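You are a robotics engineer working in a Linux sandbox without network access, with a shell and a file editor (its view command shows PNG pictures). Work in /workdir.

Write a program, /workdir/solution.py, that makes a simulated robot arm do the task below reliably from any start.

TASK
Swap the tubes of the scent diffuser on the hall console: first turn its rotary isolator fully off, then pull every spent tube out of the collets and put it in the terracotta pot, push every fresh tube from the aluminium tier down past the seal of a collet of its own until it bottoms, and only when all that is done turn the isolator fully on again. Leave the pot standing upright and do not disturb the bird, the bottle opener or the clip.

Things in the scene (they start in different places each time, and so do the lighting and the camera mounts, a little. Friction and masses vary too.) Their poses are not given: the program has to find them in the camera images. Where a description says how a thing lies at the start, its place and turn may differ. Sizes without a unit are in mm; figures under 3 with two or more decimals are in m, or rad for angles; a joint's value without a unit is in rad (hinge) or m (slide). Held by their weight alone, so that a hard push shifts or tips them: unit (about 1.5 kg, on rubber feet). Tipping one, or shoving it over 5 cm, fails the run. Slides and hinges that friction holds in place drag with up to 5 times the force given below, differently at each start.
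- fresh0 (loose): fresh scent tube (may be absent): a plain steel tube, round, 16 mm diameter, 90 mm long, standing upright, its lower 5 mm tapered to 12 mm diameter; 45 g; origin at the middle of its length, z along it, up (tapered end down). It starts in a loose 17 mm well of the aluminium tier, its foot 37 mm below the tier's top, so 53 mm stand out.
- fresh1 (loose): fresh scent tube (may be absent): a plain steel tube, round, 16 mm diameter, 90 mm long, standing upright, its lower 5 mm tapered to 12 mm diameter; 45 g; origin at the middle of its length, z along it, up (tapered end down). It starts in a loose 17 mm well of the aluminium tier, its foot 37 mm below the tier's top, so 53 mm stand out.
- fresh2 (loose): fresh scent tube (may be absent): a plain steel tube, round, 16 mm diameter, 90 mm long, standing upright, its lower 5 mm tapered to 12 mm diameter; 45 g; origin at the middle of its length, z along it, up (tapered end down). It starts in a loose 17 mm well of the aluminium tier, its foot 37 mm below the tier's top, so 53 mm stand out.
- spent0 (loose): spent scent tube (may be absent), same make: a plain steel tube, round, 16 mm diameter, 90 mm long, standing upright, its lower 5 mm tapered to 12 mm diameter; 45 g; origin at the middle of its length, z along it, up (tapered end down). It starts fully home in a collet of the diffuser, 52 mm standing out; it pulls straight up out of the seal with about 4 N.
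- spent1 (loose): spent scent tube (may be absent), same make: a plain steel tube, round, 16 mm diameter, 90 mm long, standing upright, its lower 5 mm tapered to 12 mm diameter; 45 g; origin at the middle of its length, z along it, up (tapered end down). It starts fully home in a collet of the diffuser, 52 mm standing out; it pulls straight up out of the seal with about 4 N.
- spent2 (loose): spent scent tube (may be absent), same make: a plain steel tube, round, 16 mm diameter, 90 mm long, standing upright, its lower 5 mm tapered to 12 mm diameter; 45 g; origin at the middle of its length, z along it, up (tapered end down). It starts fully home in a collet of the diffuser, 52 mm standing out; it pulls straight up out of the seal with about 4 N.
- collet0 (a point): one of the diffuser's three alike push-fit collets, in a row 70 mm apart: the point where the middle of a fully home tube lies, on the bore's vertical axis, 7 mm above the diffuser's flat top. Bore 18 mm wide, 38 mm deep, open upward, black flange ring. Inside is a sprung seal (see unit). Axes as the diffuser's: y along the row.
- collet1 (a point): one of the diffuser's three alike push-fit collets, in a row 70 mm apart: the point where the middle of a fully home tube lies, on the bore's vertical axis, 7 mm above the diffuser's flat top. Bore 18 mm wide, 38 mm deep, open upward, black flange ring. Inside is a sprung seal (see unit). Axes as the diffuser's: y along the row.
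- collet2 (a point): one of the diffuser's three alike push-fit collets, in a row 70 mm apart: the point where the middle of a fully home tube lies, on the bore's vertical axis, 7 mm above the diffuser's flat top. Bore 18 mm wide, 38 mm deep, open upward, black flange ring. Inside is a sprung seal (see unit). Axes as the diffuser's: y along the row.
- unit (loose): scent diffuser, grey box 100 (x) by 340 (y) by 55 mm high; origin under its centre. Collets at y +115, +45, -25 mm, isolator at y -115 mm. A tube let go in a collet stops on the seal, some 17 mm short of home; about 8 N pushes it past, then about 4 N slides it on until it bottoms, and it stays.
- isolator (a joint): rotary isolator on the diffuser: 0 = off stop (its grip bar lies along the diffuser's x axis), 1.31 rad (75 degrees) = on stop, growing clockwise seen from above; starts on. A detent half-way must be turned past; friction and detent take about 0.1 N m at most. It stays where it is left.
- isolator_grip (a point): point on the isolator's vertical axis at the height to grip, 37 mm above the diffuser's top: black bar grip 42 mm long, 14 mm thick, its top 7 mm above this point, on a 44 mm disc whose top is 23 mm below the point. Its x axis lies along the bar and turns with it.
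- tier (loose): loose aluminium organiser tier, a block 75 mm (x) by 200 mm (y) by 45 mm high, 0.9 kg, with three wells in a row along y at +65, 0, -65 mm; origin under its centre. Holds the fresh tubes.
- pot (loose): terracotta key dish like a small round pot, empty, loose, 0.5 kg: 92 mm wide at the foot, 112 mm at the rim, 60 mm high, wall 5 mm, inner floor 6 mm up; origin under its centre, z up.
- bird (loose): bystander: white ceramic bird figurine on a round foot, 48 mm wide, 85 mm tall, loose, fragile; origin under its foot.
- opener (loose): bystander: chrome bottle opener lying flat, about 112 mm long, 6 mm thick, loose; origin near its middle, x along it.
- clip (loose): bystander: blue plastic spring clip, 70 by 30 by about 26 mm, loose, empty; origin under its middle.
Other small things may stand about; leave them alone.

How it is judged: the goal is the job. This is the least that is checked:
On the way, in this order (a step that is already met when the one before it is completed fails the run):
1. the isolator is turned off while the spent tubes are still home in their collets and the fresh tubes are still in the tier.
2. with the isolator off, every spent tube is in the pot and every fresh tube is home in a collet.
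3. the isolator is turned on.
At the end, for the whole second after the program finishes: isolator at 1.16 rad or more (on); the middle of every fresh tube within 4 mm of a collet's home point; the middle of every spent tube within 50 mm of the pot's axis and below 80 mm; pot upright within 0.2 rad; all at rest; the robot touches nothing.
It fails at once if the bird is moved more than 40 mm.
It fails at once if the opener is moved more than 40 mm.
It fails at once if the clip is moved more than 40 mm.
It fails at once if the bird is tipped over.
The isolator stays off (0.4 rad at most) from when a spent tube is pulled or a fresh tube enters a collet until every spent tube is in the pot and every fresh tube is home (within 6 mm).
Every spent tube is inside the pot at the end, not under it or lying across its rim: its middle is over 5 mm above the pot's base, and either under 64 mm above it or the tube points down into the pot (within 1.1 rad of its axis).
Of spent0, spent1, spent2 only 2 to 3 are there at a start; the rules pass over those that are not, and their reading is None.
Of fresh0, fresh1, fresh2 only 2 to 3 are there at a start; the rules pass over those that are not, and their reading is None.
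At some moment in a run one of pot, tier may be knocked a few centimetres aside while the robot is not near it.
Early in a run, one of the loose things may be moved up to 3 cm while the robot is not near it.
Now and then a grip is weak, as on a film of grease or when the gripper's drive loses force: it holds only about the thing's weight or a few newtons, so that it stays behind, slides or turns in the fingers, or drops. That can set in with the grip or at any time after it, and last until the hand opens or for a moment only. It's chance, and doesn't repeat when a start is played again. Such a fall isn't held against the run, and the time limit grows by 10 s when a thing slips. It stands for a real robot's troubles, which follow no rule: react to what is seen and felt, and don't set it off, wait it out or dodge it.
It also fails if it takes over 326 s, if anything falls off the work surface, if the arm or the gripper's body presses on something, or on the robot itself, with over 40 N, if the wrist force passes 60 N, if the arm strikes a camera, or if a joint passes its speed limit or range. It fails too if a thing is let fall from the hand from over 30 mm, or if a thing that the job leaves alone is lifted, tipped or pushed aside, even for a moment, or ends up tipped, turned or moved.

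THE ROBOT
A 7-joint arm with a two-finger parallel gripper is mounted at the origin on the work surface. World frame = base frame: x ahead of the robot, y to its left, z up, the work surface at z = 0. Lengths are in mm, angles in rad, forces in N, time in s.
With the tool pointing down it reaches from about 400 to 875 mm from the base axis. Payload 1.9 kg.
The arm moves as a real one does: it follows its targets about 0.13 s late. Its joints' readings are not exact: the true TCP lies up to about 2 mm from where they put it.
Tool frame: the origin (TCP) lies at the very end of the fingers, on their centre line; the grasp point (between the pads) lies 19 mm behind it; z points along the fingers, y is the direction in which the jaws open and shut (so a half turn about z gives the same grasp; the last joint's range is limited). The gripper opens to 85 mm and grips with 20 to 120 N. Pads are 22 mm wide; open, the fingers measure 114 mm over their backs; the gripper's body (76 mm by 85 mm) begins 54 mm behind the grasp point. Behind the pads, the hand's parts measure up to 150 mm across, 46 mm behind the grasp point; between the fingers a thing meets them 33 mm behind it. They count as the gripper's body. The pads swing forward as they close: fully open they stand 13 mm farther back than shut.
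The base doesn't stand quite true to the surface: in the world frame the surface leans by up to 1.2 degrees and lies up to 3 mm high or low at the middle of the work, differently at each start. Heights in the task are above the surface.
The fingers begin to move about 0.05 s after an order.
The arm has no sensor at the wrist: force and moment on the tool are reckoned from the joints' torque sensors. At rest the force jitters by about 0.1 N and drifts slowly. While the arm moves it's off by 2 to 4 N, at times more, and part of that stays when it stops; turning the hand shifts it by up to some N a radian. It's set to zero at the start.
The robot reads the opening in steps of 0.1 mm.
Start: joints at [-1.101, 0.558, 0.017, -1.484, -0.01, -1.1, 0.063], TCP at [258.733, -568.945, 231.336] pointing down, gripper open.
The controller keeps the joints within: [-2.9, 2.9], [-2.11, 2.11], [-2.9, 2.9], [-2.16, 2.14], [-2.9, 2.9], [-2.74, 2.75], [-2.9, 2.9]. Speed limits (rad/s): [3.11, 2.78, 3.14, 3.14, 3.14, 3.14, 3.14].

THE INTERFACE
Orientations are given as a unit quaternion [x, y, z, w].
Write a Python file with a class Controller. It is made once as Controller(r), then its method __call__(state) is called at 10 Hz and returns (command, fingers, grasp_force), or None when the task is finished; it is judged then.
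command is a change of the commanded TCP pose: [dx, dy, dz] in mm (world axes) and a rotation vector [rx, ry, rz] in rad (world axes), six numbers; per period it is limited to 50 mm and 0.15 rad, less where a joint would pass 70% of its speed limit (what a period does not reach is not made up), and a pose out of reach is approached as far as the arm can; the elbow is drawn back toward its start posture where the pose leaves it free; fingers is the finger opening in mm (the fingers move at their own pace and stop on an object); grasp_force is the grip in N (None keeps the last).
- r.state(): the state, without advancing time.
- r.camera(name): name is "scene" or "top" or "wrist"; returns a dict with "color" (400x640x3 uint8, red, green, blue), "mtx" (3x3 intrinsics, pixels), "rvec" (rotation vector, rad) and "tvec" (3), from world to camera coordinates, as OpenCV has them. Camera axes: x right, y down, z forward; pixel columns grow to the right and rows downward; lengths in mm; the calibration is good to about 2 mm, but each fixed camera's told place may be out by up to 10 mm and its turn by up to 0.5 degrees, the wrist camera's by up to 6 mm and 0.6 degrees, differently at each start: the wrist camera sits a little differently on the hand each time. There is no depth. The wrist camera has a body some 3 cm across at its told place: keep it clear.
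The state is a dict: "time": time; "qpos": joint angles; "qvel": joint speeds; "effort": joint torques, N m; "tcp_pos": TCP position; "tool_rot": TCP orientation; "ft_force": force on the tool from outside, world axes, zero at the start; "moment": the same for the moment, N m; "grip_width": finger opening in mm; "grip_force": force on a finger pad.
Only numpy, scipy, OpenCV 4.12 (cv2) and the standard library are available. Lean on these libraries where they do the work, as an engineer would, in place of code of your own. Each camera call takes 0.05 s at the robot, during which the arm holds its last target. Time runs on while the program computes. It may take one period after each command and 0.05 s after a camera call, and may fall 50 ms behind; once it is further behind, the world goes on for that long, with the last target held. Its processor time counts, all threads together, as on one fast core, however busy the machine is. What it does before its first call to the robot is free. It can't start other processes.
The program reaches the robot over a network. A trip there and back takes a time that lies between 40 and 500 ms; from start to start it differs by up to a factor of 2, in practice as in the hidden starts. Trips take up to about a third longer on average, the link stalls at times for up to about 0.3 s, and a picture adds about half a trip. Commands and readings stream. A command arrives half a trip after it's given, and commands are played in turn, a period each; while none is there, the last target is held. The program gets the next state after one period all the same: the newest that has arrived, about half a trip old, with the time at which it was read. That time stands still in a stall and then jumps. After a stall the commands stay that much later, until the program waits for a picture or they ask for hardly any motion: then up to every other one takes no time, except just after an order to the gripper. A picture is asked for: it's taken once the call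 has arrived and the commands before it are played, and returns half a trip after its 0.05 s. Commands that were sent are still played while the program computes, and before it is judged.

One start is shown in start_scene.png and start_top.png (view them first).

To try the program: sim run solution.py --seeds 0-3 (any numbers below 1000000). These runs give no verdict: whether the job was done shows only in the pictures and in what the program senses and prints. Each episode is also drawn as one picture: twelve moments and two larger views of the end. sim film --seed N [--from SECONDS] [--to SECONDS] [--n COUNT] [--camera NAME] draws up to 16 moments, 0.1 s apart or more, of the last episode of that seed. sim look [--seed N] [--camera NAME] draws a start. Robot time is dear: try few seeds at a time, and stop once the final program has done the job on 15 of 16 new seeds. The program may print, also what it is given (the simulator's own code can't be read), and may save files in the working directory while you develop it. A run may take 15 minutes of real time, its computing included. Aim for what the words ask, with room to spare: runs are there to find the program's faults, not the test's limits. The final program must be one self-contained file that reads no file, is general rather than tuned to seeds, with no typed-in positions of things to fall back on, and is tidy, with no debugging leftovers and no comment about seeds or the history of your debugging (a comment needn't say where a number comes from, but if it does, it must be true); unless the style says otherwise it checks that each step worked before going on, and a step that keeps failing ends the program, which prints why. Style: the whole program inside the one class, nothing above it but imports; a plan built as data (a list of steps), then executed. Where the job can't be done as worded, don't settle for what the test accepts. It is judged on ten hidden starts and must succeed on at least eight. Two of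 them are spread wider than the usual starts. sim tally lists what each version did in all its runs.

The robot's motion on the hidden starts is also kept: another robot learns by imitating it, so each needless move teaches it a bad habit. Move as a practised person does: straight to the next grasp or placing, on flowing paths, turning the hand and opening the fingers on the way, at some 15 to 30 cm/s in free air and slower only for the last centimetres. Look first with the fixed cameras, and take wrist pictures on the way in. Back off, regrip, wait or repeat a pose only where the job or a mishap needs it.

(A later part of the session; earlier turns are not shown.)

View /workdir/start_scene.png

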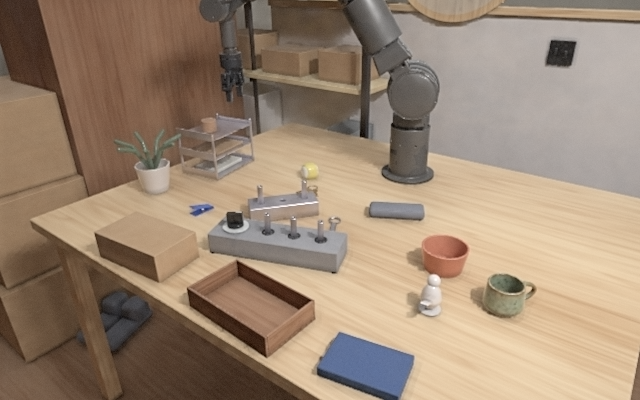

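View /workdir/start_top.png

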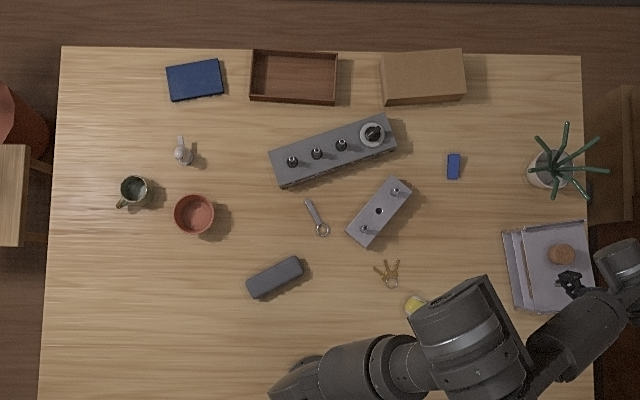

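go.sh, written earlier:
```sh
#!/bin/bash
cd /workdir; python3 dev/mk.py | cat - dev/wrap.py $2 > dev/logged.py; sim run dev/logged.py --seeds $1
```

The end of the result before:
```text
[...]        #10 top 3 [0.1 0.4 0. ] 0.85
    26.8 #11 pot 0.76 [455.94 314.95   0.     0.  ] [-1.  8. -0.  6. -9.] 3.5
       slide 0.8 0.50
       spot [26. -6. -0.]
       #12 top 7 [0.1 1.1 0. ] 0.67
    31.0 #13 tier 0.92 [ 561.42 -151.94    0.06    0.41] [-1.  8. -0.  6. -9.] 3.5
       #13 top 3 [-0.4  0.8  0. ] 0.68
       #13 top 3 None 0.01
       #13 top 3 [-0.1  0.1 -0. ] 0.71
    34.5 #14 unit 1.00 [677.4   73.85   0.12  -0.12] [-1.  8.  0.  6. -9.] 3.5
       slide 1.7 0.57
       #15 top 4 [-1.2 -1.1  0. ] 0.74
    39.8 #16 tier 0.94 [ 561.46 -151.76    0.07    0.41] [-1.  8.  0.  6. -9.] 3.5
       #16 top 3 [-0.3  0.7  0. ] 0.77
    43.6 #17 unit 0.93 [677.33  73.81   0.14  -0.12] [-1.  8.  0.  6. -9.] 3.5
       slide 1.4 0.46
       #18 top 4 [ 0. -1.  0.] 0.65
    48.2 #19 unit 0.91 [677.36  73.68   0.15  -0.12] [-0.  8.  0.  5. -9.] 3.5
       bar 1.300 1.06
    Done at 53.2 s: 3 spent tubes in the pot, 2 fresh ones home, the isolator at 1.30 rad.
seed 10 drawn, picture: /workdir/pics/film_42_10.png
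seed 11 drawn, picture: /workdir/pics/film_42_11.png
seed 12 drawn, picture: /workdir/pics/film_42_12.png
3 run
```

```bash
cd /workdir && python3 dev/rd.py 300622 19.3 21.5; python3 dev/rd.py 300622 12.5 14.3; cat dev/rd.py; cd dev; python3 -c "
import rd
rd.mont(300622,[5,6,7,8],None,1,2,'/workdir/m.png')"
```

View /workdir/pics/film_42_11.png

```text
19.33 [ 407.01 -265.6   199.68] [56.89 95.33  0.9 ] [-2.  2.  6.] [ 2.6  1.9 -0.9] 0.07 0 15.1 26 move_tube/put_in_pot/approach/fly/glide
19.45 [ 400.44 -276.89  199.72] [47.52 79.3   0.95] [-2.  2.  6.] [1.8 2.6 0.2] 0.12 0 15.1 26 move_tube/put_in_pot/approach/fly/glide
19.55 [ 399.43 -288.07  192.78] [34.94 67.16  7.99] [-2.  2.  5.] [2.2 0.4 0.2] 0.01 0 15.1 26 move_tube/put_in_pot/glide
19.95 [ 398.06 -303.24  180.74] [ 0.99 26.39 20.33] [-1.  1. -1.] [ 3.8 -0.2  0.3] -0.04 0 14.8 29 move_tube/put_in_pot/glide
20.03 [ 397.04 -314.99  164.83] [ 2.   37.73 35.93] [-0.  0.  1.] [4.6 0.9 1.4] -0.03 0 14.8 29 move_tube/put_in_pot/glide
20.13 [ 396.56 -321.2   148.37] [ 2.49 36.35 47.58] [-1. -0.  2.] [2.8 2.6 0.3] 0.06 0 14.8 29 move_tube/put_in_pot/glide
20.25 [ 396.45 -323.41  130.89] [ 0.81 21.06 51.72] [-3.  1. -2.] [3.6 2.8 2.1] 0.14 0 14.8 29 move_tube/put_in_pot/glide
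20.34 [ 396.55 -323.56  113.69] [-1.89 10.99 54.14] [ 1.  6. -5.] [0.7 0.4 0.6] 0.02 0 14.8 29 move_tube/put_in_pot/glide
20.43 [ 396.61 -323.64  101.84] [-0.76  3.36 53.06] [-0.  3. -4.] [ 1.9 -0.2  1.2] -0.02 0 14.8 29 move_tube/put_in_pot/glide
20.54 [ 396.65 -323.69   93.93] [ 1.79 -2.9  45.06] [-4. -3. -4.] [ 1.2 -0.   3.7] 0.01 0 14.8 29 move_tube/put_in_pot/glide
20.64 [ 396.7  -323.74   86.09] [ 2.06 -4.3  36.19] [-4. -3. -3.] [1.  0.1 1.5] 0.00 0 14.8 29 move_tube/put_in_pot/glide
20.75 [ 396.74 -323.8    78.24] [ 1.93 -4.14 28.63] [-3. -2. -3.] [2.3 0.3 2.3] 0.01 0 14.8 29 move_tube/put_in_pot/glide
20.84 [ 396.78 -323.85   70.48] [ 1.16 -2.88 27.05] [-2. -1. -2.] [2.1 0.2 3.1] -0.02 0 14.8 29 move_tube/put_in_pot/glide
20.94 [ 396.8  -323.87   67.01] [ 0.96 -1.87 22.86] [-1. -1. -1.] [0.6 0.5 1.8] 0.02 0 14.8 29 move_tube/put_in_pot/glide
21.04 [ 396.8  -323.87   67.01] [ 0.92 -1.32 15.35] [-1. -2. -0.] [1.1 0.4 3.3] 0.01 0 14.8 29 move_tube/put_in_pot/wait
21.13 [ 396.8  -323.87   67.01] [ 0.68 -0.9   8.09] [-1. -1. -0.] [1.9 2.2 2.4] 0.11 0 14.8 29 move_tube/put_in_pot/wait
21.25 [ 396.8  -323.87   67.01] [ 0.78 -1.45  2.8 ] [-1. -1. -0.] [ 4.3  5.5 62.8] 0.05 34 14.8 36 move_tube/put_in_pot/release/wait
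12.50 [ 370.71 -321.43   78.22] [-3.47 -3.34 27.67] [-2.  3. -8.] [0.3 0.4 1.2] 0.03 0 15.1 27 move_tube/put_in_pot/glide
12.59 [ 370.74 -321.48   70.46] [-2.53 -2.57 27.06] [-2.  2. -6.] [3.2 0.1 1.1] -0.03 0 15.1 27 move_tube/put_in_pot/glide
12.69 [ 370.76 -321.51   67.  ] [-0.94 -1.58 22.73] [-2. -0. -3.] [ 1.9 -1.1  0.1] -0.08 0 15.1 27 move_tube/put_in_pot/glide
12.78 [ 370.76 -321.51   67.  ] [-0.34 -1.1  15.46] [-1. -1. -1.] [2.8 0.1 2.4] -0.03 0 15.1 27 move_tube/put_in_pot/wait
12.90 [ 370.76 -321.51   67.  ] [-0.28 -0.61  6.18] [-0.  0. -1.] [1.1 1.5 1.3] 0.07 0 15.1 27 move_tube/put_in_pot/wait
13.00 [ 370.76 -321.51   67.  ] [-0.57 -0.17  0.93] [ 1.  2. -1.] [2.5 1.6 0.7] 0.06 34 15.1 27 move_tube/put_in_pot/release/wait
13.10 [ 370.76 -321.51   67.  ] [-0.43 -0.15 -0.29] [ 1.  2. -0.] [2.7 1.8 1.9] 0.07 34 15.1 27 move_tube/put_in_pot/release/wait
13.11 [ 370.74 -321.48   70.64] [-0.38 -0.2  -3.92] [ 1.  1. -0.] [2.6 1.8 1.9] 0.08 34 15.1 27 move_tube/take/approach/fly/glide
13.56 [ 370.69 -321.41   80.96] [ -0.05  -0.07 -14.3 ] [ 2.  0. -0.] [2.2 1.7 1.8] 0.07 34 34.0 0 move_tube/take/approach/fly/glide
13.67 [ 370.61 -321.29   98.15] [  0.04  -0.18 -31.49] [ 2.  0. -0.] [2.  1.7 1.8] 0.06 34 34.0 0 move_tube/take/approach/fly/glide
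13.76 [ 370.5  -321.14  119.96] [  0.32  -0.34 -51.62] [ 1. -1. -0.] [ 1.8  0.6 -0.6] 0.03 34 34.0 0 move_tube/take/approach/fly/glide
13.86 [ 370.51 -320.88  136.81] [ -0.1    0.42 -60.4 ] [ 5.  0. -0.] [ 2.   1.2 -3. ] 0.03 34 34.0 0 move_tube/take/approach/fly/glide
13.97 [ 372.56 -317.24  150.25] [ -2.29  -2.88 -56.11] [ 6. -1. -3.] [ 3.3 -1.5 -1.4] -0.12 34 34.0 0 move_tube/take/approach/fly/glide
14.06 [ 378.15 -307.74  158.83] [ -7.97 -11.24 -48.59] [ 8. -2. -6.] [ 2.3 -0.3 -0.3] -0.05 34 34.0 0 move_tube/take/approach/fly/glide
14.16 [ 385.5  -295.4   161.04] [-14.92 -23.06 -32.03] [ 7. -4. -7.] [ 1.9 -0.2  0.5] -0.02 34 34.0 0 move_tube/take/approach/fly/glide
14.27 [ 395.03 -279.41  161.72] [-22.96 -36.12 -16.83] [ 7. -5. -8.] [2.1 0.3 0.3] 0.01 34 34.0 0 move_tube/take/approach/fly/glide
import pickle,numpy as np,cv2
from scipy.spatial.transform import Rotation as R
np.set_printoptions(precision=2,suppress=True,linewidth=220)
def rd(id):
    f=open(f'/workdir/data/run_{id}.pkl','rb');L,V=[],[]
    while 1:
        try:k,v=pickle.load(f)
        except Exception:break
        (L if k=='log' else V).append(v)
    return L,V
def show(id,a,b):
    for st,p,q,w,n,c in rd(id)[0]:
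        if a<=st['time']<=b: print('%.2f'%st['time'],p,st['tcp_pos']-p,((R.from_quat(st['tool_rot'])*R.from_quat(q).inv()).as_rotvec()*1000).round(0),st['ft_force'].round(1),'%.2f'%st['moment'][2],w,'%.1f %.0f'%(st['grip_width'],st['grip_force']),n)
def mont(id,ks,crop=(0,400,0,640),z=1,cols=3,out='m.png'):
    V=rd(id)[1];o=[]
    for k in ks:
        v=cv2.resize(V[k][1]['color'][crop[0]:crop[1],crop[2]:crop[3],::-1],None,fx=z,fy=z,interpolation=cv2.INTER_CUBIC);cv2.putText(v,'#%d %.1f'%(k,V[k][0]),(4,16),0,.6,(0,255,255),2);o.append(v)
    o+=[0*o[0]]*(-len(o)%cols);cv2.imwrite('/workdir/'+out,np.vstack([np.hstack(o[i:i+cols]) for i in range(0,len(o),cols)]))
if __name__=='__main__':
    import sys;show(sys.argv[1],float(sys.argv[2]),float(sys.argv[3]))
Traceback (most recent call last):
  File "<string>", line 3, in <module>
    rd.mont(300622,[5,6,7,8],None,1,2,'/workdir/m.png')
    ~~~~~~~^^^^^^^^^^^^^^^^^^^^^^^^^^^^^^^^^^^^^^^^^^^^
  File "/workdir/dev/rd.py", line 17, in mont
    v=cv2.resize(V[k][1]['color'][crop[0]:crop[1],crop[2]:crop[3],::-1],None,fx=z,fy=z,interpolation=cv2.INTER_CUBIC);cv2.putText(v,'#%d %.1f'%(k,V[k][0]),(4,16),0,.6,(0,255,255),2);o.append(v)
                                  ~~~~^^^
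TypeError: 'NoneType' object is not subscriptable
```

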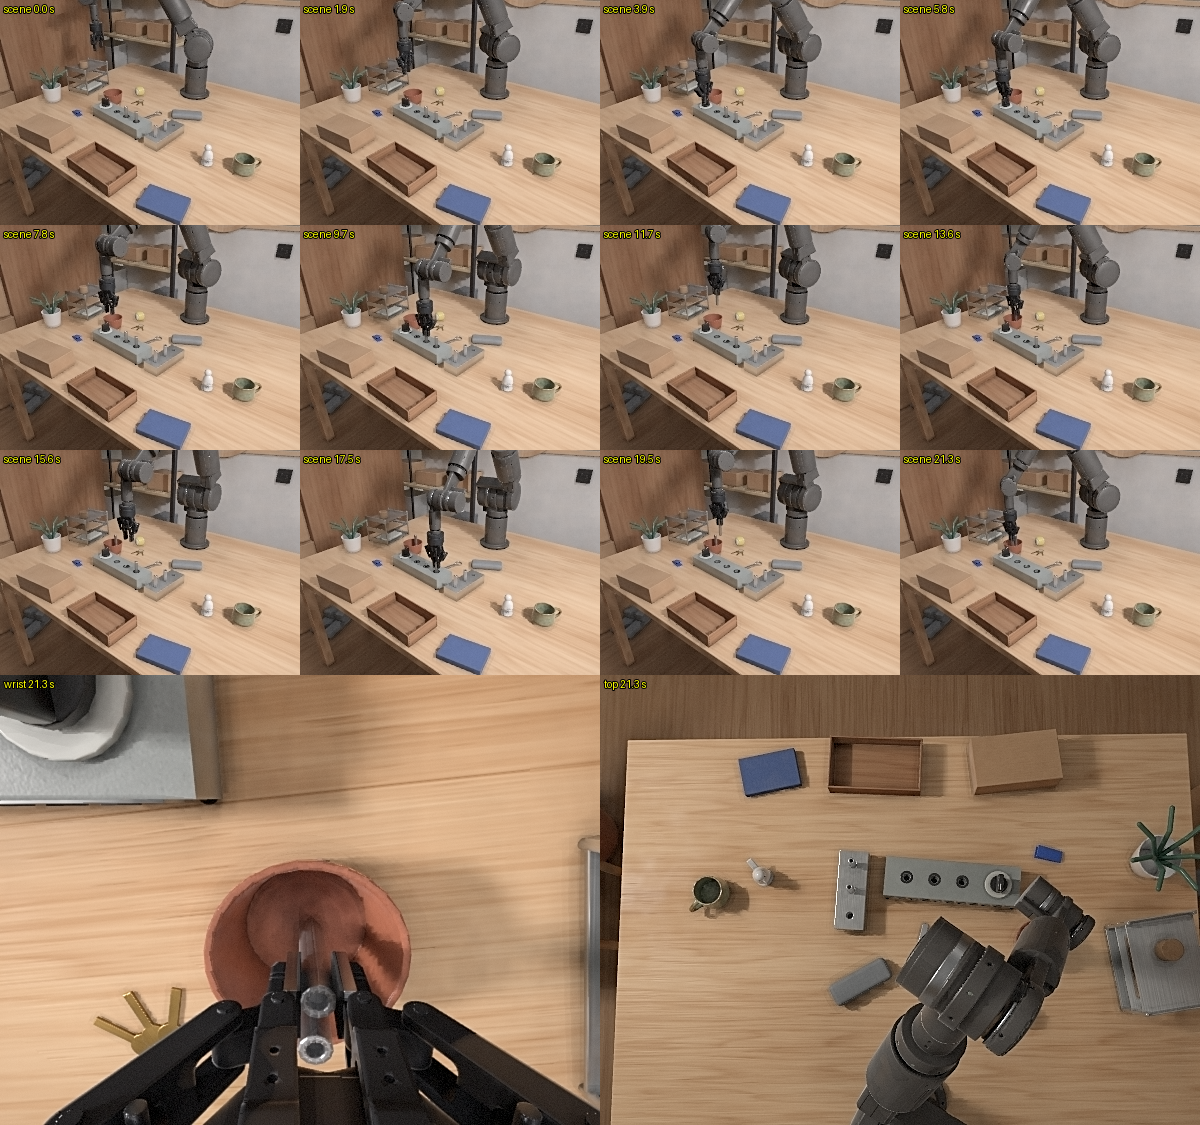

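```bash
cd /workdir && cat > dev/t_grip.py <<'E'
_B2=Controller
class Controller(_B2):
    def __init__(s,r):
        super().__init__(r); s.plan[2:]=[("x",s.take,"unit"),("t",s.test)]
    def grasp(s,top):
        up=s.normal()
        yield from s.glide((top+22*up,s.FAST,s.down()),(top,160),(top-18*up,110))
        yield from s.close(20)
    def test(s):
        for w,v in (15.9,35),(15.6,35),(15.3,35),(15.0,35),(14,35),(0,35):
            s.fingers=0; yield from s.wait(4)
            a=s.state['grip_width'],s.state['grip_force']
            s.fingers=w; yield from s.wait(6)
            print(w,'%.1f'%s.state['time'],a,s.state['grip_width'],s.state['grip_force'])
            yield from s.glide((s.pos-4*s.normal(),v)); yield from s.wait(5)
E
dev/go.sh 11 dev/t_grip.py; python3 dev/rd.py 300622 9 30 | cut -c1-120; cat dev/push.py
```

```text
seed 11: ran (20.85 s)
  peaks (forces smoothed over 0.04 s; joint_speed as a share of its limit): {'wrist_N': 57.21, 'joint_speed': 0.23}
  printed:
    id 300622
    0.0 #1 None 1.00 [ 4.44 -1.08 -1.35  0.  ] [ 0. -2. -3.  0.  0.] 0.0
    2.1 #2 unit 0.97 [ 551.11 -111.8    -0.     -0.09] [ 0. -2. -3.  7.  4.] -0.1
       bar 0.003 1.13
    7.5 #4 unit 0.86 [ 552.81 -111.98   -0.03   -0.1 ] [ 1. -5. -3.  5. -7.] -0.6
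       #4 top 3 None -0.01
       #4 top 3 [-0.5  0.   0. ] 0.63
       #4 top 3 [-0.4  0.   0. ] 0.59
    15.9 10.2 (14.849999999999998, 22.675345838069916) 15.899999999999997 1.9417266547679901
    15.6 11.9 (15.0, 21.379966735839844) 15.6 7.366568148136139
    15.3 13.6 (15.299999999999999, 19.66484785079956) 15.299999999999999 16.044357419013977
    15.0 15.1 (15.299999999999999, 18.920598328113556) 15.299999999999999 19.38421458005905
    14 17.0 (15.299999999999999, 21.323883533477783) 15.299999999999999 21.80162340402603
    0 18.5 (15.299999999999999, 24.022563993930817) 15.299999999999999 23.696076571941376
    Done at 19.4 s: 0 spent tubes in the pot, 0 fresh ones home, the isolator at 0.00 rad.
seed 11 drawn, picture: /workdir/pics/film_43_11.png
1 run
9.07 [556.55 -66.59  88.12] [-0.93 -0.61 -0.66] [ 1.  3. -2.] [ 1.6 -1.4  2.7] -0.09 0 29.2 0 take/grasp/close/wait
9.17 [556.55 -66.59  88.12] [-1.22 -0.45 -0.56] [ 1.  3. -1.] [ 1.9 -1.6  3.9] -0.09 0 15.8 2 test/wait
9.27 [556.55 -66.59  88.12] [-1.68 -0.47 -0.43] [ 0.  3. -1.] [ 2.8 -2.   2.8] -0.09 0 14.8 22 test/wait
9.37 [556.55 -66.59  88.12] [-2.15 -0.34 -0.35] [ 0.  3. -1.] [ 3.4 -2.   0.5] -0.07 0 14.8 22 test/wait
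9.47 [556.55 -66.59  88.12] [-2.68 -0.26 -0.49] [ 0.  3. -0.] [ 3.7 -1.2  6.9] -0.04 0 14.8 22 test/wait
9.57 [556.55 -66.59  88.12] [-2.83 -0.23 -0.59] [0. 4. 0.] [ 3.7 -1.2  8.5] -0.06 15.9 14.8 23 test/wait
9.68 [556.55 -66.59  88.12] [-2.58 -0.25 -0.58] [ 0.  3. -0.] [ 3.4 -0.8  9.1] -0.03 15.9 14.8 23 test/wait
9.78 [556.55 -66.59  88.12] [-2.59 -0.19 -0.64] [ 0.  3. -0.] [ 2.8 -0.2  6.5] 0.00 15.9 15.8 3 test/wait
9.87 [556.55 -66.59  88.12] [-2.48 -0.12 -0.76] [ 1.  3. -0.] [ 1.4 -0.3  6.2] -0.01 15.9 15.9 2 test/wait
9.97 [556.55 -66.59  88.12] [-1.54 -0.14 -0.66] [ 1.  2. -0.] [-1.  -0.6  4.1] -0.01 15.9 15.9 2 test/wait
10.07 [556.55 -66.59  88.12] [-0.92 -0.15 -0.59] [ 1.  1. -0.] [-1.5  0.4  2.7] 0.02 15.9 15.9 2 test/wait
10.18 [556.56 -66.6   86.12] [-0.43 -0.12  1.48] [ 1.  0. -0.] [-0.9  0.   1.4] 0.01 15.9 15.9 2 test/glide
10.27 [556.57 -66.62  84.12] [-0.04 -0.1   3.6 ] [ 1. -0. -0.] [-0.2 -0.   1. ] 0.00 15.9 15.9 2 test/glide
10.37 [556.57 -66.62  84.12] [ 0.23 -0.14  3.7 ] [ 1. -1. -0.] [0.2 0.5 0.3] 0.03 15.9 15.9 2 test/wait
10.47 [556.57 -66.62  84.12] [ 0.26 -0.3   3.18] [ 0. -0.  0.] [1. 1. 7.] 0.06 15.9 15.9 2 test/wait
10.57 [556.57 -66.62  84.12] [-0.48 -0.31  1.69] [0. 2. 0.] [1.9 0.1 6.1] 0.00 15.9 15.9 2 test/wait
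10.68 [556.57 -66.62  84.12] [-0.64 -0.31  0.2 ] [ 0.  3. -0.] [ 2.3 -0.8  6.5] -0.05 15.9 15.9 2 test/wait
10.78 [556.57 -66.62  84.12] [-0.7  -0.3  -0.08] [ 0.  2. -0.] [ 2.7 -1.1  6.7] -0.06 15.9 15.9 2 test/wait
10.86 [556.57 -66.62  84.12] [-0.78 -0.27 -0.07] [ 0.  2. -0.] [ 3.  -1.4  6. ] -0.07 0 15.9 2 test/wait
10.97 [556.57 -66.62  84.12] [-0.29 -0.24  0.06] [ 1.  1. -0.] [ 2.3 -1.9  2.6] -0.11 0 15.9 2 test/wait
11.07 [556.57 -66.62  84.12] [-0.13 -0.36  0.07] [ 0.  1. -0.] [ 1.5 -2.2  6.3] -0.10 0 15.0 21 test/wait
11.18 [556.57 -66.62  84.12] [-0.15 -0.4   0.09] [ 0.  1. -0.] [ 1.4 -1.9  5. ] -0.09 0 15.0 21 test/wait
11.27 [556.57 -66.62  84.12] [-0.12 -0.38  0.08] [ 0.  1. -0.] [ 1.5 -2.3  5.1] -0.10 15.6 15.0 21 test/wait
11.37 [556.57 -66.62  84.12] [-0.07 -0.38  0.08] [ 0.  0. -0.] [ 1.4 -2.3  5.2] -0.09 15.6 15.0 21 test/wait
11.47 [556.57 -66.62  84.12] [-0.03 -0.33  0.05] [ 0.  0. -0.] [ 1.8 -2.5  4.1] -0.11 15.6 15.6 8 test/wait
11.57 [556.57 -66.62  84.12] [ 0.04 -0.29  0.04] [ 0.  0. -0.] [ 1.7 -2.6  4.4] -0.11 15.6 15.6 7 test/wait
11.65 [556.57 -66.62  84.12] [ 0.07 -0.29  0.03] [ 0.  0. -0.] [ 1.8 -2.6  4.2] -0.11 15.6 15.6 7 test/wait
11.78 [556.57 -66.62  84.12] [ 0.12 -0.29  0.04] [ 0. -0. -0.] [ 1.7 -2.6  4.3] -0.11 15.6 15.6 7 test/wait
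11.88 [556.57 -66.63  82.12] [ 0.15 -0.28  2.04] [ 0. -0. -0.] [ 1.6 -2.7  4.2] -0.11 15.6 15.6 7 test/glide
11.97 [556.58 -66.64  80.12] [ 0.19 -0.25  4.05] [ 0. -0. -0.] [ 1.6 -2.7  4.3] -0.12 15.6 15.6 7 test/glide
12.06 [556.58 -66.64  80.12] [ 0.21 -0.26  4.03] [ 0. -0. -0.] [ 1.7 -2.5  4.9] -0.11 15.6 15.6 7 test/wait
12.17 [556.58 -66.64  80.12] [ 0.32 -0.36  3.66] [ 0. -0.  0.] [ 1.6 -1.6 17.2] -0.11 15.6 15.6 8 test/wait
12.27 [556.58 -66.64  80.12] [ 1.15 -0.48  2.54] [-0. -2.  0.] [ 1.6 -1.7 20.4] -0.10 15.6 15.6 9 test/wait
12.38 [556.58 -66.64  80.12] [ 1.2  -0.53  1.51] [-0. -2.  0.] [ 2.2 -1.8 21.1] -0.11 15.6 15.6 9 test/wait
12.47 [556.58 -66.64  80.12] [ 1.3  -0.55  1.5 ] [-0. -2.  0.] [ 2.1 -1.5 21.1] -0.09 15.6 15.6 9 test/wait
12.57 [556.58 -66.64  80.12] [ 1.25 -0.54  1.5 ] [-0. -2.  0.] [ 2.2 -1.6 20.4] -0.10 0 15.6 9 test/wait
12.67 [556.58 -66.64  80.12] [ 1.26 -0.55  1.51] [-0. -2.  0.] [ 2.  -1.6 20.3] -0.09 0 15.6 9 test/wait
12.77 [556.58 -66.64  80.12] [ 1.34 -0.59  1.55] [-0. -2.  0.] [ 2.1 -1.7 20.9] -0.10 0 15.3 20 test/wait
12.86 [556.58 -66.64  80.12] [ 1.37 -0.62  1.55] [-0. -2.  0.] [ 1.9 -1.6 20.7] -0.10 0 15.3 20 test/wait
12.97 [556.58 -66.64  80.12] [ 1.4  -0.61  1.55] [-0. -3.  0.] [ 1.8 -1.4 20.6] -0.09 15.3 15.3 20 test/wait
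13.06 [556.58 -66.64  80.12] [ 1.41 -0.62  1.55] [-0. -3.  0.] [ 1.8 -1.2 20.7] -0.09 15.3 15.3 20 test/wait
13.11 [556.58 -66.64  80.12] [ 1.43 -0.62  1.55] [-0. -3.  0.] [ 1.8 -1.2 20.8] -0.08 15.3 15.3 20 test/wait
13.27 [556.58 -66.64  80.12] [ 1.46 -0.62  1.54] [-0. -3.  0.] [ 1.6 -1.3 20.3] -0.07 15.3 15.3 17 test/wait
13.38 [556.58 -66.64  80.12] [ 1.46 -0.63  1.53] [-0. -3.  0.] [ 1.4 -1.4 20.5] -0.08 15.3 15.3 16 test/wait
13.46 [556.58 -66.64  80.12] [ 1.47 -0.64  1.53] [-0. -3.  0.] [ 1.4 -1.2 20.4] -0.07 15.3 15.3 16 test/wait
13.56 [556.59 -66.66  78.12] [ 1.48 -0.63  3.53] [-0. -3.  0.] [ 1.3 -1.2 20.5] -0.07 15.3 15.3 16 test/glide
13.67 [556.6  -66.67  76.12] [ 1.49 -0.62  5.53] [-0. -3.  0.] [ 1.1 -1.2 20.5] -0.09 15.3 15.3 16 test/glide
13.76 [556.6  -66.67  76.12] [ 1.51 -0.62  5.53] [-0. -3.  0.] [ 1.1 -1.3 20.5] -0.08 15.3 15.3 16 test/wait
13.86 [556.6  -66.67  76.12] [ 1.52 -0.63  5.5 ] [-0. -3.  0.] [ 1.  -0.9 23.1] -0.08 15.3 15.3 16 test/wait
13.97 [556.6  -66.67  76.12] [ 1.98 -0.87  4.93] [-1. -4.  0.] [-0.3 -0.7 36.6] -0.09 15.3 15.3 18 test/wait
14.06 [556.6  -66.67  76.12] [ 2.33 -1.02  3.84] [-1. -4.  0.] [-0.4  0.2 34.9] -0.04 15.3 15.4 18 test/wait
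14.16 [556.6  -66.67  76.12] [ 2.42 -1.09  3.06] [-1. -4.  0.] [-0.6  0.2 43.1] -0.06 15.3 15.4 19 test/wait
14.27 [556.6  -66.67  76.12] [ 2.43 -1.09  3.06] [-1. -5.  1.] [ 0.2  0.5 41.7] -0.04 0 15.4 19 test/wait
14.38 [556.6  -66.67  76.12] [ 2.4  -1.08  3.09] [-1. -5.  1.] [ 0.4  0.2 40.1] -0.04 0 15.4 18 test/wait
14.47 [556.6  -66.67  76.12] [ 2.37 -1.07  3.11] [-1. -5.  0.] [ 0.7  0.  38.9] -0.04 0 15.4 18 test/wait
14.57 [556.6  -66.67  76.12] [ 2.34 -1.07  3.13] [-1. -5.  0.] [ 1.1 -0.4 37.9] -0.06 0 15.3 19 test/wait
14.67 [556.6  -66.67  76.12] [ 2.3  -1.05  3.14] [-1. -5.  0.] [ 1.3 -0.3 37. ] -0.04 15.0 15.3 19 test/wait
14.75 [556.6  -66.67  76.12] [ 2.48 -1.08  3.1 ] [-1. -5.  1.] [-0.4  0.3 40.4] -0.04 15.0 15.3 19 test/wait
14.85 [556.6  -66.67  76.12] [ 2.59 -1.11  3.06] [-1. -6.  0.] [-1.6  0.6 42.8] -0.04 15.0 15.3 19 test/wait
14.96 [556.6  -66.67  76.12] [ 2.59 -1.1   3.08] [-1. -6.  0.] [-1.4  0.6 42.1] -0.04 15.0 15.3 19 test/wait
15.07 [556.6  -66.67  76.12] [ 2.61 -1.1   3.07] [-1. -6.  0.] [-1.6  0.6 42.3] -0.03 15.0 15.3 19 test/wait
15.11 [556.6  -66.67  76.12] [ 2.61 -1.1   3.08] [-1. -6.  0.] [-1.6  0.6 42.2] -0.04 15.0 15.3 19 test/wait
15.11 [556.61 -66.69  74.12] [ 2.6  -1.09  5.07] [-1. -6.  0.] [-1.6  0.6 42.2] -0.04 15.0 15.3 19 test/glide
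15.38 [556.62 -66.7   72.12] [ 2.61 -1.09  7.08] [-1. -6.  0.] [-1.7  0.7 42.5] -0.03 15.0 15.3 19 test/glide
15.47 [556.62 -66.7   72.12] [ 2.61 -1.08  7.08] [-1. -6.  0.] [-1.9  0.7 42.5] -0.03 15.0 15.3 19 test/wait
15.57 [556.62 -66.7   72.12] [ 2.62 -1.08  7.08] [-1. -6.  0.] [-1.9  0.8 42.6] -0.03 15.0 15.3 19 test/wait
15.67 [556.62 -66.7   72.12] [ 2.6  -1.14  6.84] [-1. -6.  0.] [ 1.4 -0.  38.9] -0.05 15.0 15.3 19 test/wait
15.76 [556.62 -66.7   72.12] [ 2.88 -1.23  5.64] [-1. -6.  0.] [-0.2 -0.9 46.6] -0.10 15.0 15.3 21 test/wait
15.87 [556.62 -66.7   72.12] [ 3.15 -1.31  3.95] [-2. -6.  0.] [ 1.2 -1.1 43.2] -0.10 15.0 15.3 21 test/wait
15.97 [556.62 -66.7   72.12] [ 3.21 -1.33  3.65] [-2. -6.  1.] [-0.4 -0.4 46.7] -0.07 0 15.3 22 test/wait
16.05 [556.62 -66.7   72.12] [ 3.18 -1.34  3.65] [-2. -6.  1.] [ 0.  -0.3 46.6] -0.07 0 15.3 22 test/wait
16.18 [556.62 -66.7   72.12] [ 3.14 -1.32  3.67] [-2. -6.  1.] [ 0.8 -0.6 45.3] -0.08 0 15.3 21 test/wait
16.26 [556.62 -66.7   72.12] [ 3.12 -1.31  3.68] [-2. -6.  1.] [ 1.  -0.7 44.6] -0.08 0 15.3 21 test/wait
16.38 [556.62 -66.7   72.12] [ 3.07 -1.31  3.68] [-2. -6.  1.] [ 1.6 -0.7 43.5] -0.07 14 15.3 21 test/wait
16.46 [556.62 -66.7   72.12] [ 3.14 -1.32  3.7 ] [-2. -7.  0.] [ 0.6 -0.6 43. ] -0.06 14 15.3 21 test/wait
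16.57 [556.62 -66.7   72.12] [ 3.11 -1.31  3.7 ] [-2. -7.  0.] [ 0.9 -0.7 42. ] -0.06 14 15.3 21 test/wait
16.67 [556.62 -66.7   72.12] [ 3.09 -1.29  3.72] [-2. -7.  0.] [ 1.3 -0.8 41.3] -0.07 14 15.3 21 test/wait
16.77 [556.62 -66.7   72.12] [ 3.06 -1.3   3.68] [-2. -7.  1.] [ 1.5 -0.5 45. ] -0.07 14 15.3 21 test/wait
16.86 [556.62 -66.7   72.12] [ 3.02 -1.31  3.62] [-2. -6.  1.] [ 1.6  0.1 48.5] -0.05 14 15.3 22 test/wait
16.97 [556.63 -66.71  70.12] [ 2.98 -1.29  5.63] [-2. -6.  1.] [ 2.  -0.1 47.5] -0.06 14 15.3 22 test/glide
17.07 [556.64 -66.73  68.12] [ 2.95 -1.27  7.63] [-2. -7.  1.] [ 2.1 -0.2 46.8] -0.05 14 15.3 22 test/glide
17.18 [556.64 -66.73  68.12] [ 2.93 -1.26  7.65] [-2. -7.  1.] [ 2.1 -0.6 46.2] -0.06 14 15.3 22 test/wait
17.27 [556.64 -66.73  68.12] [ 3.12 -1.27  7.32] [-2. -7.  1.] [ 0.7  0.2 40.1] -0.03 14 15.3 21 test/wait
17.37 [556.64 -66.73  68.12] [ 3.39 -1.32  5.81] [-2. -7.  1.] [-1.2 -0.1 44. ] -0.05 14 15.3 22 test/wait
17.47 [556.64 -66.73  68.12] [ 3.59 -1.42  4.27] [-2. -7.  1.] [-1.   0.3 52.2] -0.04 14 15.3 24 test/wait
17.57 [556.64 -66.73  68.12] [ 3.64 -1.52  3.97] [-2. -7.  1.] [ 1.   0.8 49.7] -0.06 14 15.3 24 test/wait
17.68 [556.64 -66.73  68.12] [ 3.66 -1.56  4.  ] [-2. -7.  1.] [ 1.4  1.2 48.6] -0.07 0 15.3 24 test/wait
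17.77 [556.64 -66.73  68.12] [ 3.62 -1.59  3.98] [-2. -7.  1.] [ 1.4  1.8 48.3] -0.06 0 15.3 24 test/wait
17.87 [556.64 -66.73  68.12] [ 3.61 -1.56  3.98] [-2. -7.  1.] [ 1.6  0.5 48.8] -0.06 0 15.3 24 test/wait
17.95 [556.64 -66.73  68.12] [ 3.56 -1.58  3.98] [-1. -7. -0.] [ 2.3  1.3 48.3] -0.06 0 15.3 24 test/wait
18.07 [556.64 -66.73  68.12] [ 3.54 -1.5   4.  ] [-2. -7.  0.] [ 2.6 -0.5 46.8] -0.07 0 15.3 24 test/wait
18.17 [556.64 -66.73  68.12] [ 3.61 -1.49  4.01] [-2. -8.  0.] [ 1.6 -0.6 45.4] -0.08 0 15.3 24 test/wait
18.27 [556.64 -66.73  68.12] [ 3.61 -1.47  4.02] [-2. -8.  1.] [ 2.  -0.7 44.7] -0.09 0 15.3 24 test/wait
18.36 [556.64 -66.73  68.12] [ 3.59 -1.46  4.03] [-2. -8.  1.] [ 2.1 -0.7 44.1] -0.10 0 15.3 24 test/wait
18.47 [556.64 -66.73  68.12] [ 3.58 -1.47  4.04] [-2. -8.  1.] [ 2.  -0.6 43.5] -0.09 0 15.3 24 test/wait
18.54 [556.64 -66.73  68.12] [ 3.58 -1.47  4.04] [-2. -8.  1.] [ 2.2 -0.6 43.2] -0.10 0 15.3 24 test/wait
18.54 [556.65 -66.74  66.12] [ 3.57 -1.45  6.04] [-2. -8.  1.] [ 2.2 -0.6 43.2] -0.10 0 15.3 24 test/glide
18.77 [556.66 -66.75  64.12] [ 3.53 -1.44  8.05] [-2. -8.  2.] [ 2.5 -0.1 42. ] -0.07 0 15.3 24 test/glide
18.88 [556.66 -66.75  64.12] [ 3.52 -1.45  8.06] [-2. -8.  2.] [ 2.4 -0.1 41.6] -0.07 0 15.3 24 test/wait
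18.98 [556.66 -66.75  64.12] [ 3.61 -1.47  7.78] [-2. -8.  2.] [-0.1  0.3 51. ] -0.06 0 15.3 24 test/wait
19.07 [556.66 -66.75  64.12] [ 3.92 -1.47  6.42] [-2. -8.  1.] [-1.2 -0.3 48. ] -0.07 0 15.3 25 test/wait
19.16 [556.66 -66.75  64.12] [ 4.11 -1.51  5.04] [-2. -8.  1.] [-1.2  0.6 58.5] -0.06 0 15.3 27 test/wait
19.27 [556.66 -66.75  64.12] [ 4.22 -1.54  4.53] [-2. -8.  1.] [ 0.8  0.7 57.9] -0.06 0 15.3 27 test/wait
19.38 [556.66 -66.75  64.12] [ 4.21 -1.53  4.53] [-2. -8.  1.] [ 0.7  0.7 57.9] -0.05 0 15.3 27 
import sys;sys.path.insert(0,'dev')
from rd import *
for id in sys.argv[1:]:
    L=rd(id)[0];rows=[]
    for k,(st,p,q,w,n,c) in enumerate(L):
        if 'push_home' in n: rows.append([st['time'],st['tcp_pos'][2],*(st['tcp_pos']-p)[:2],*st['ft_force']])
        elif rows:
            r=np.array(rows);r[:,4:]-=r[0,4:];print(id,'t',r[0,0]);print(r[:,1:].T.round(1));rows=[]
```

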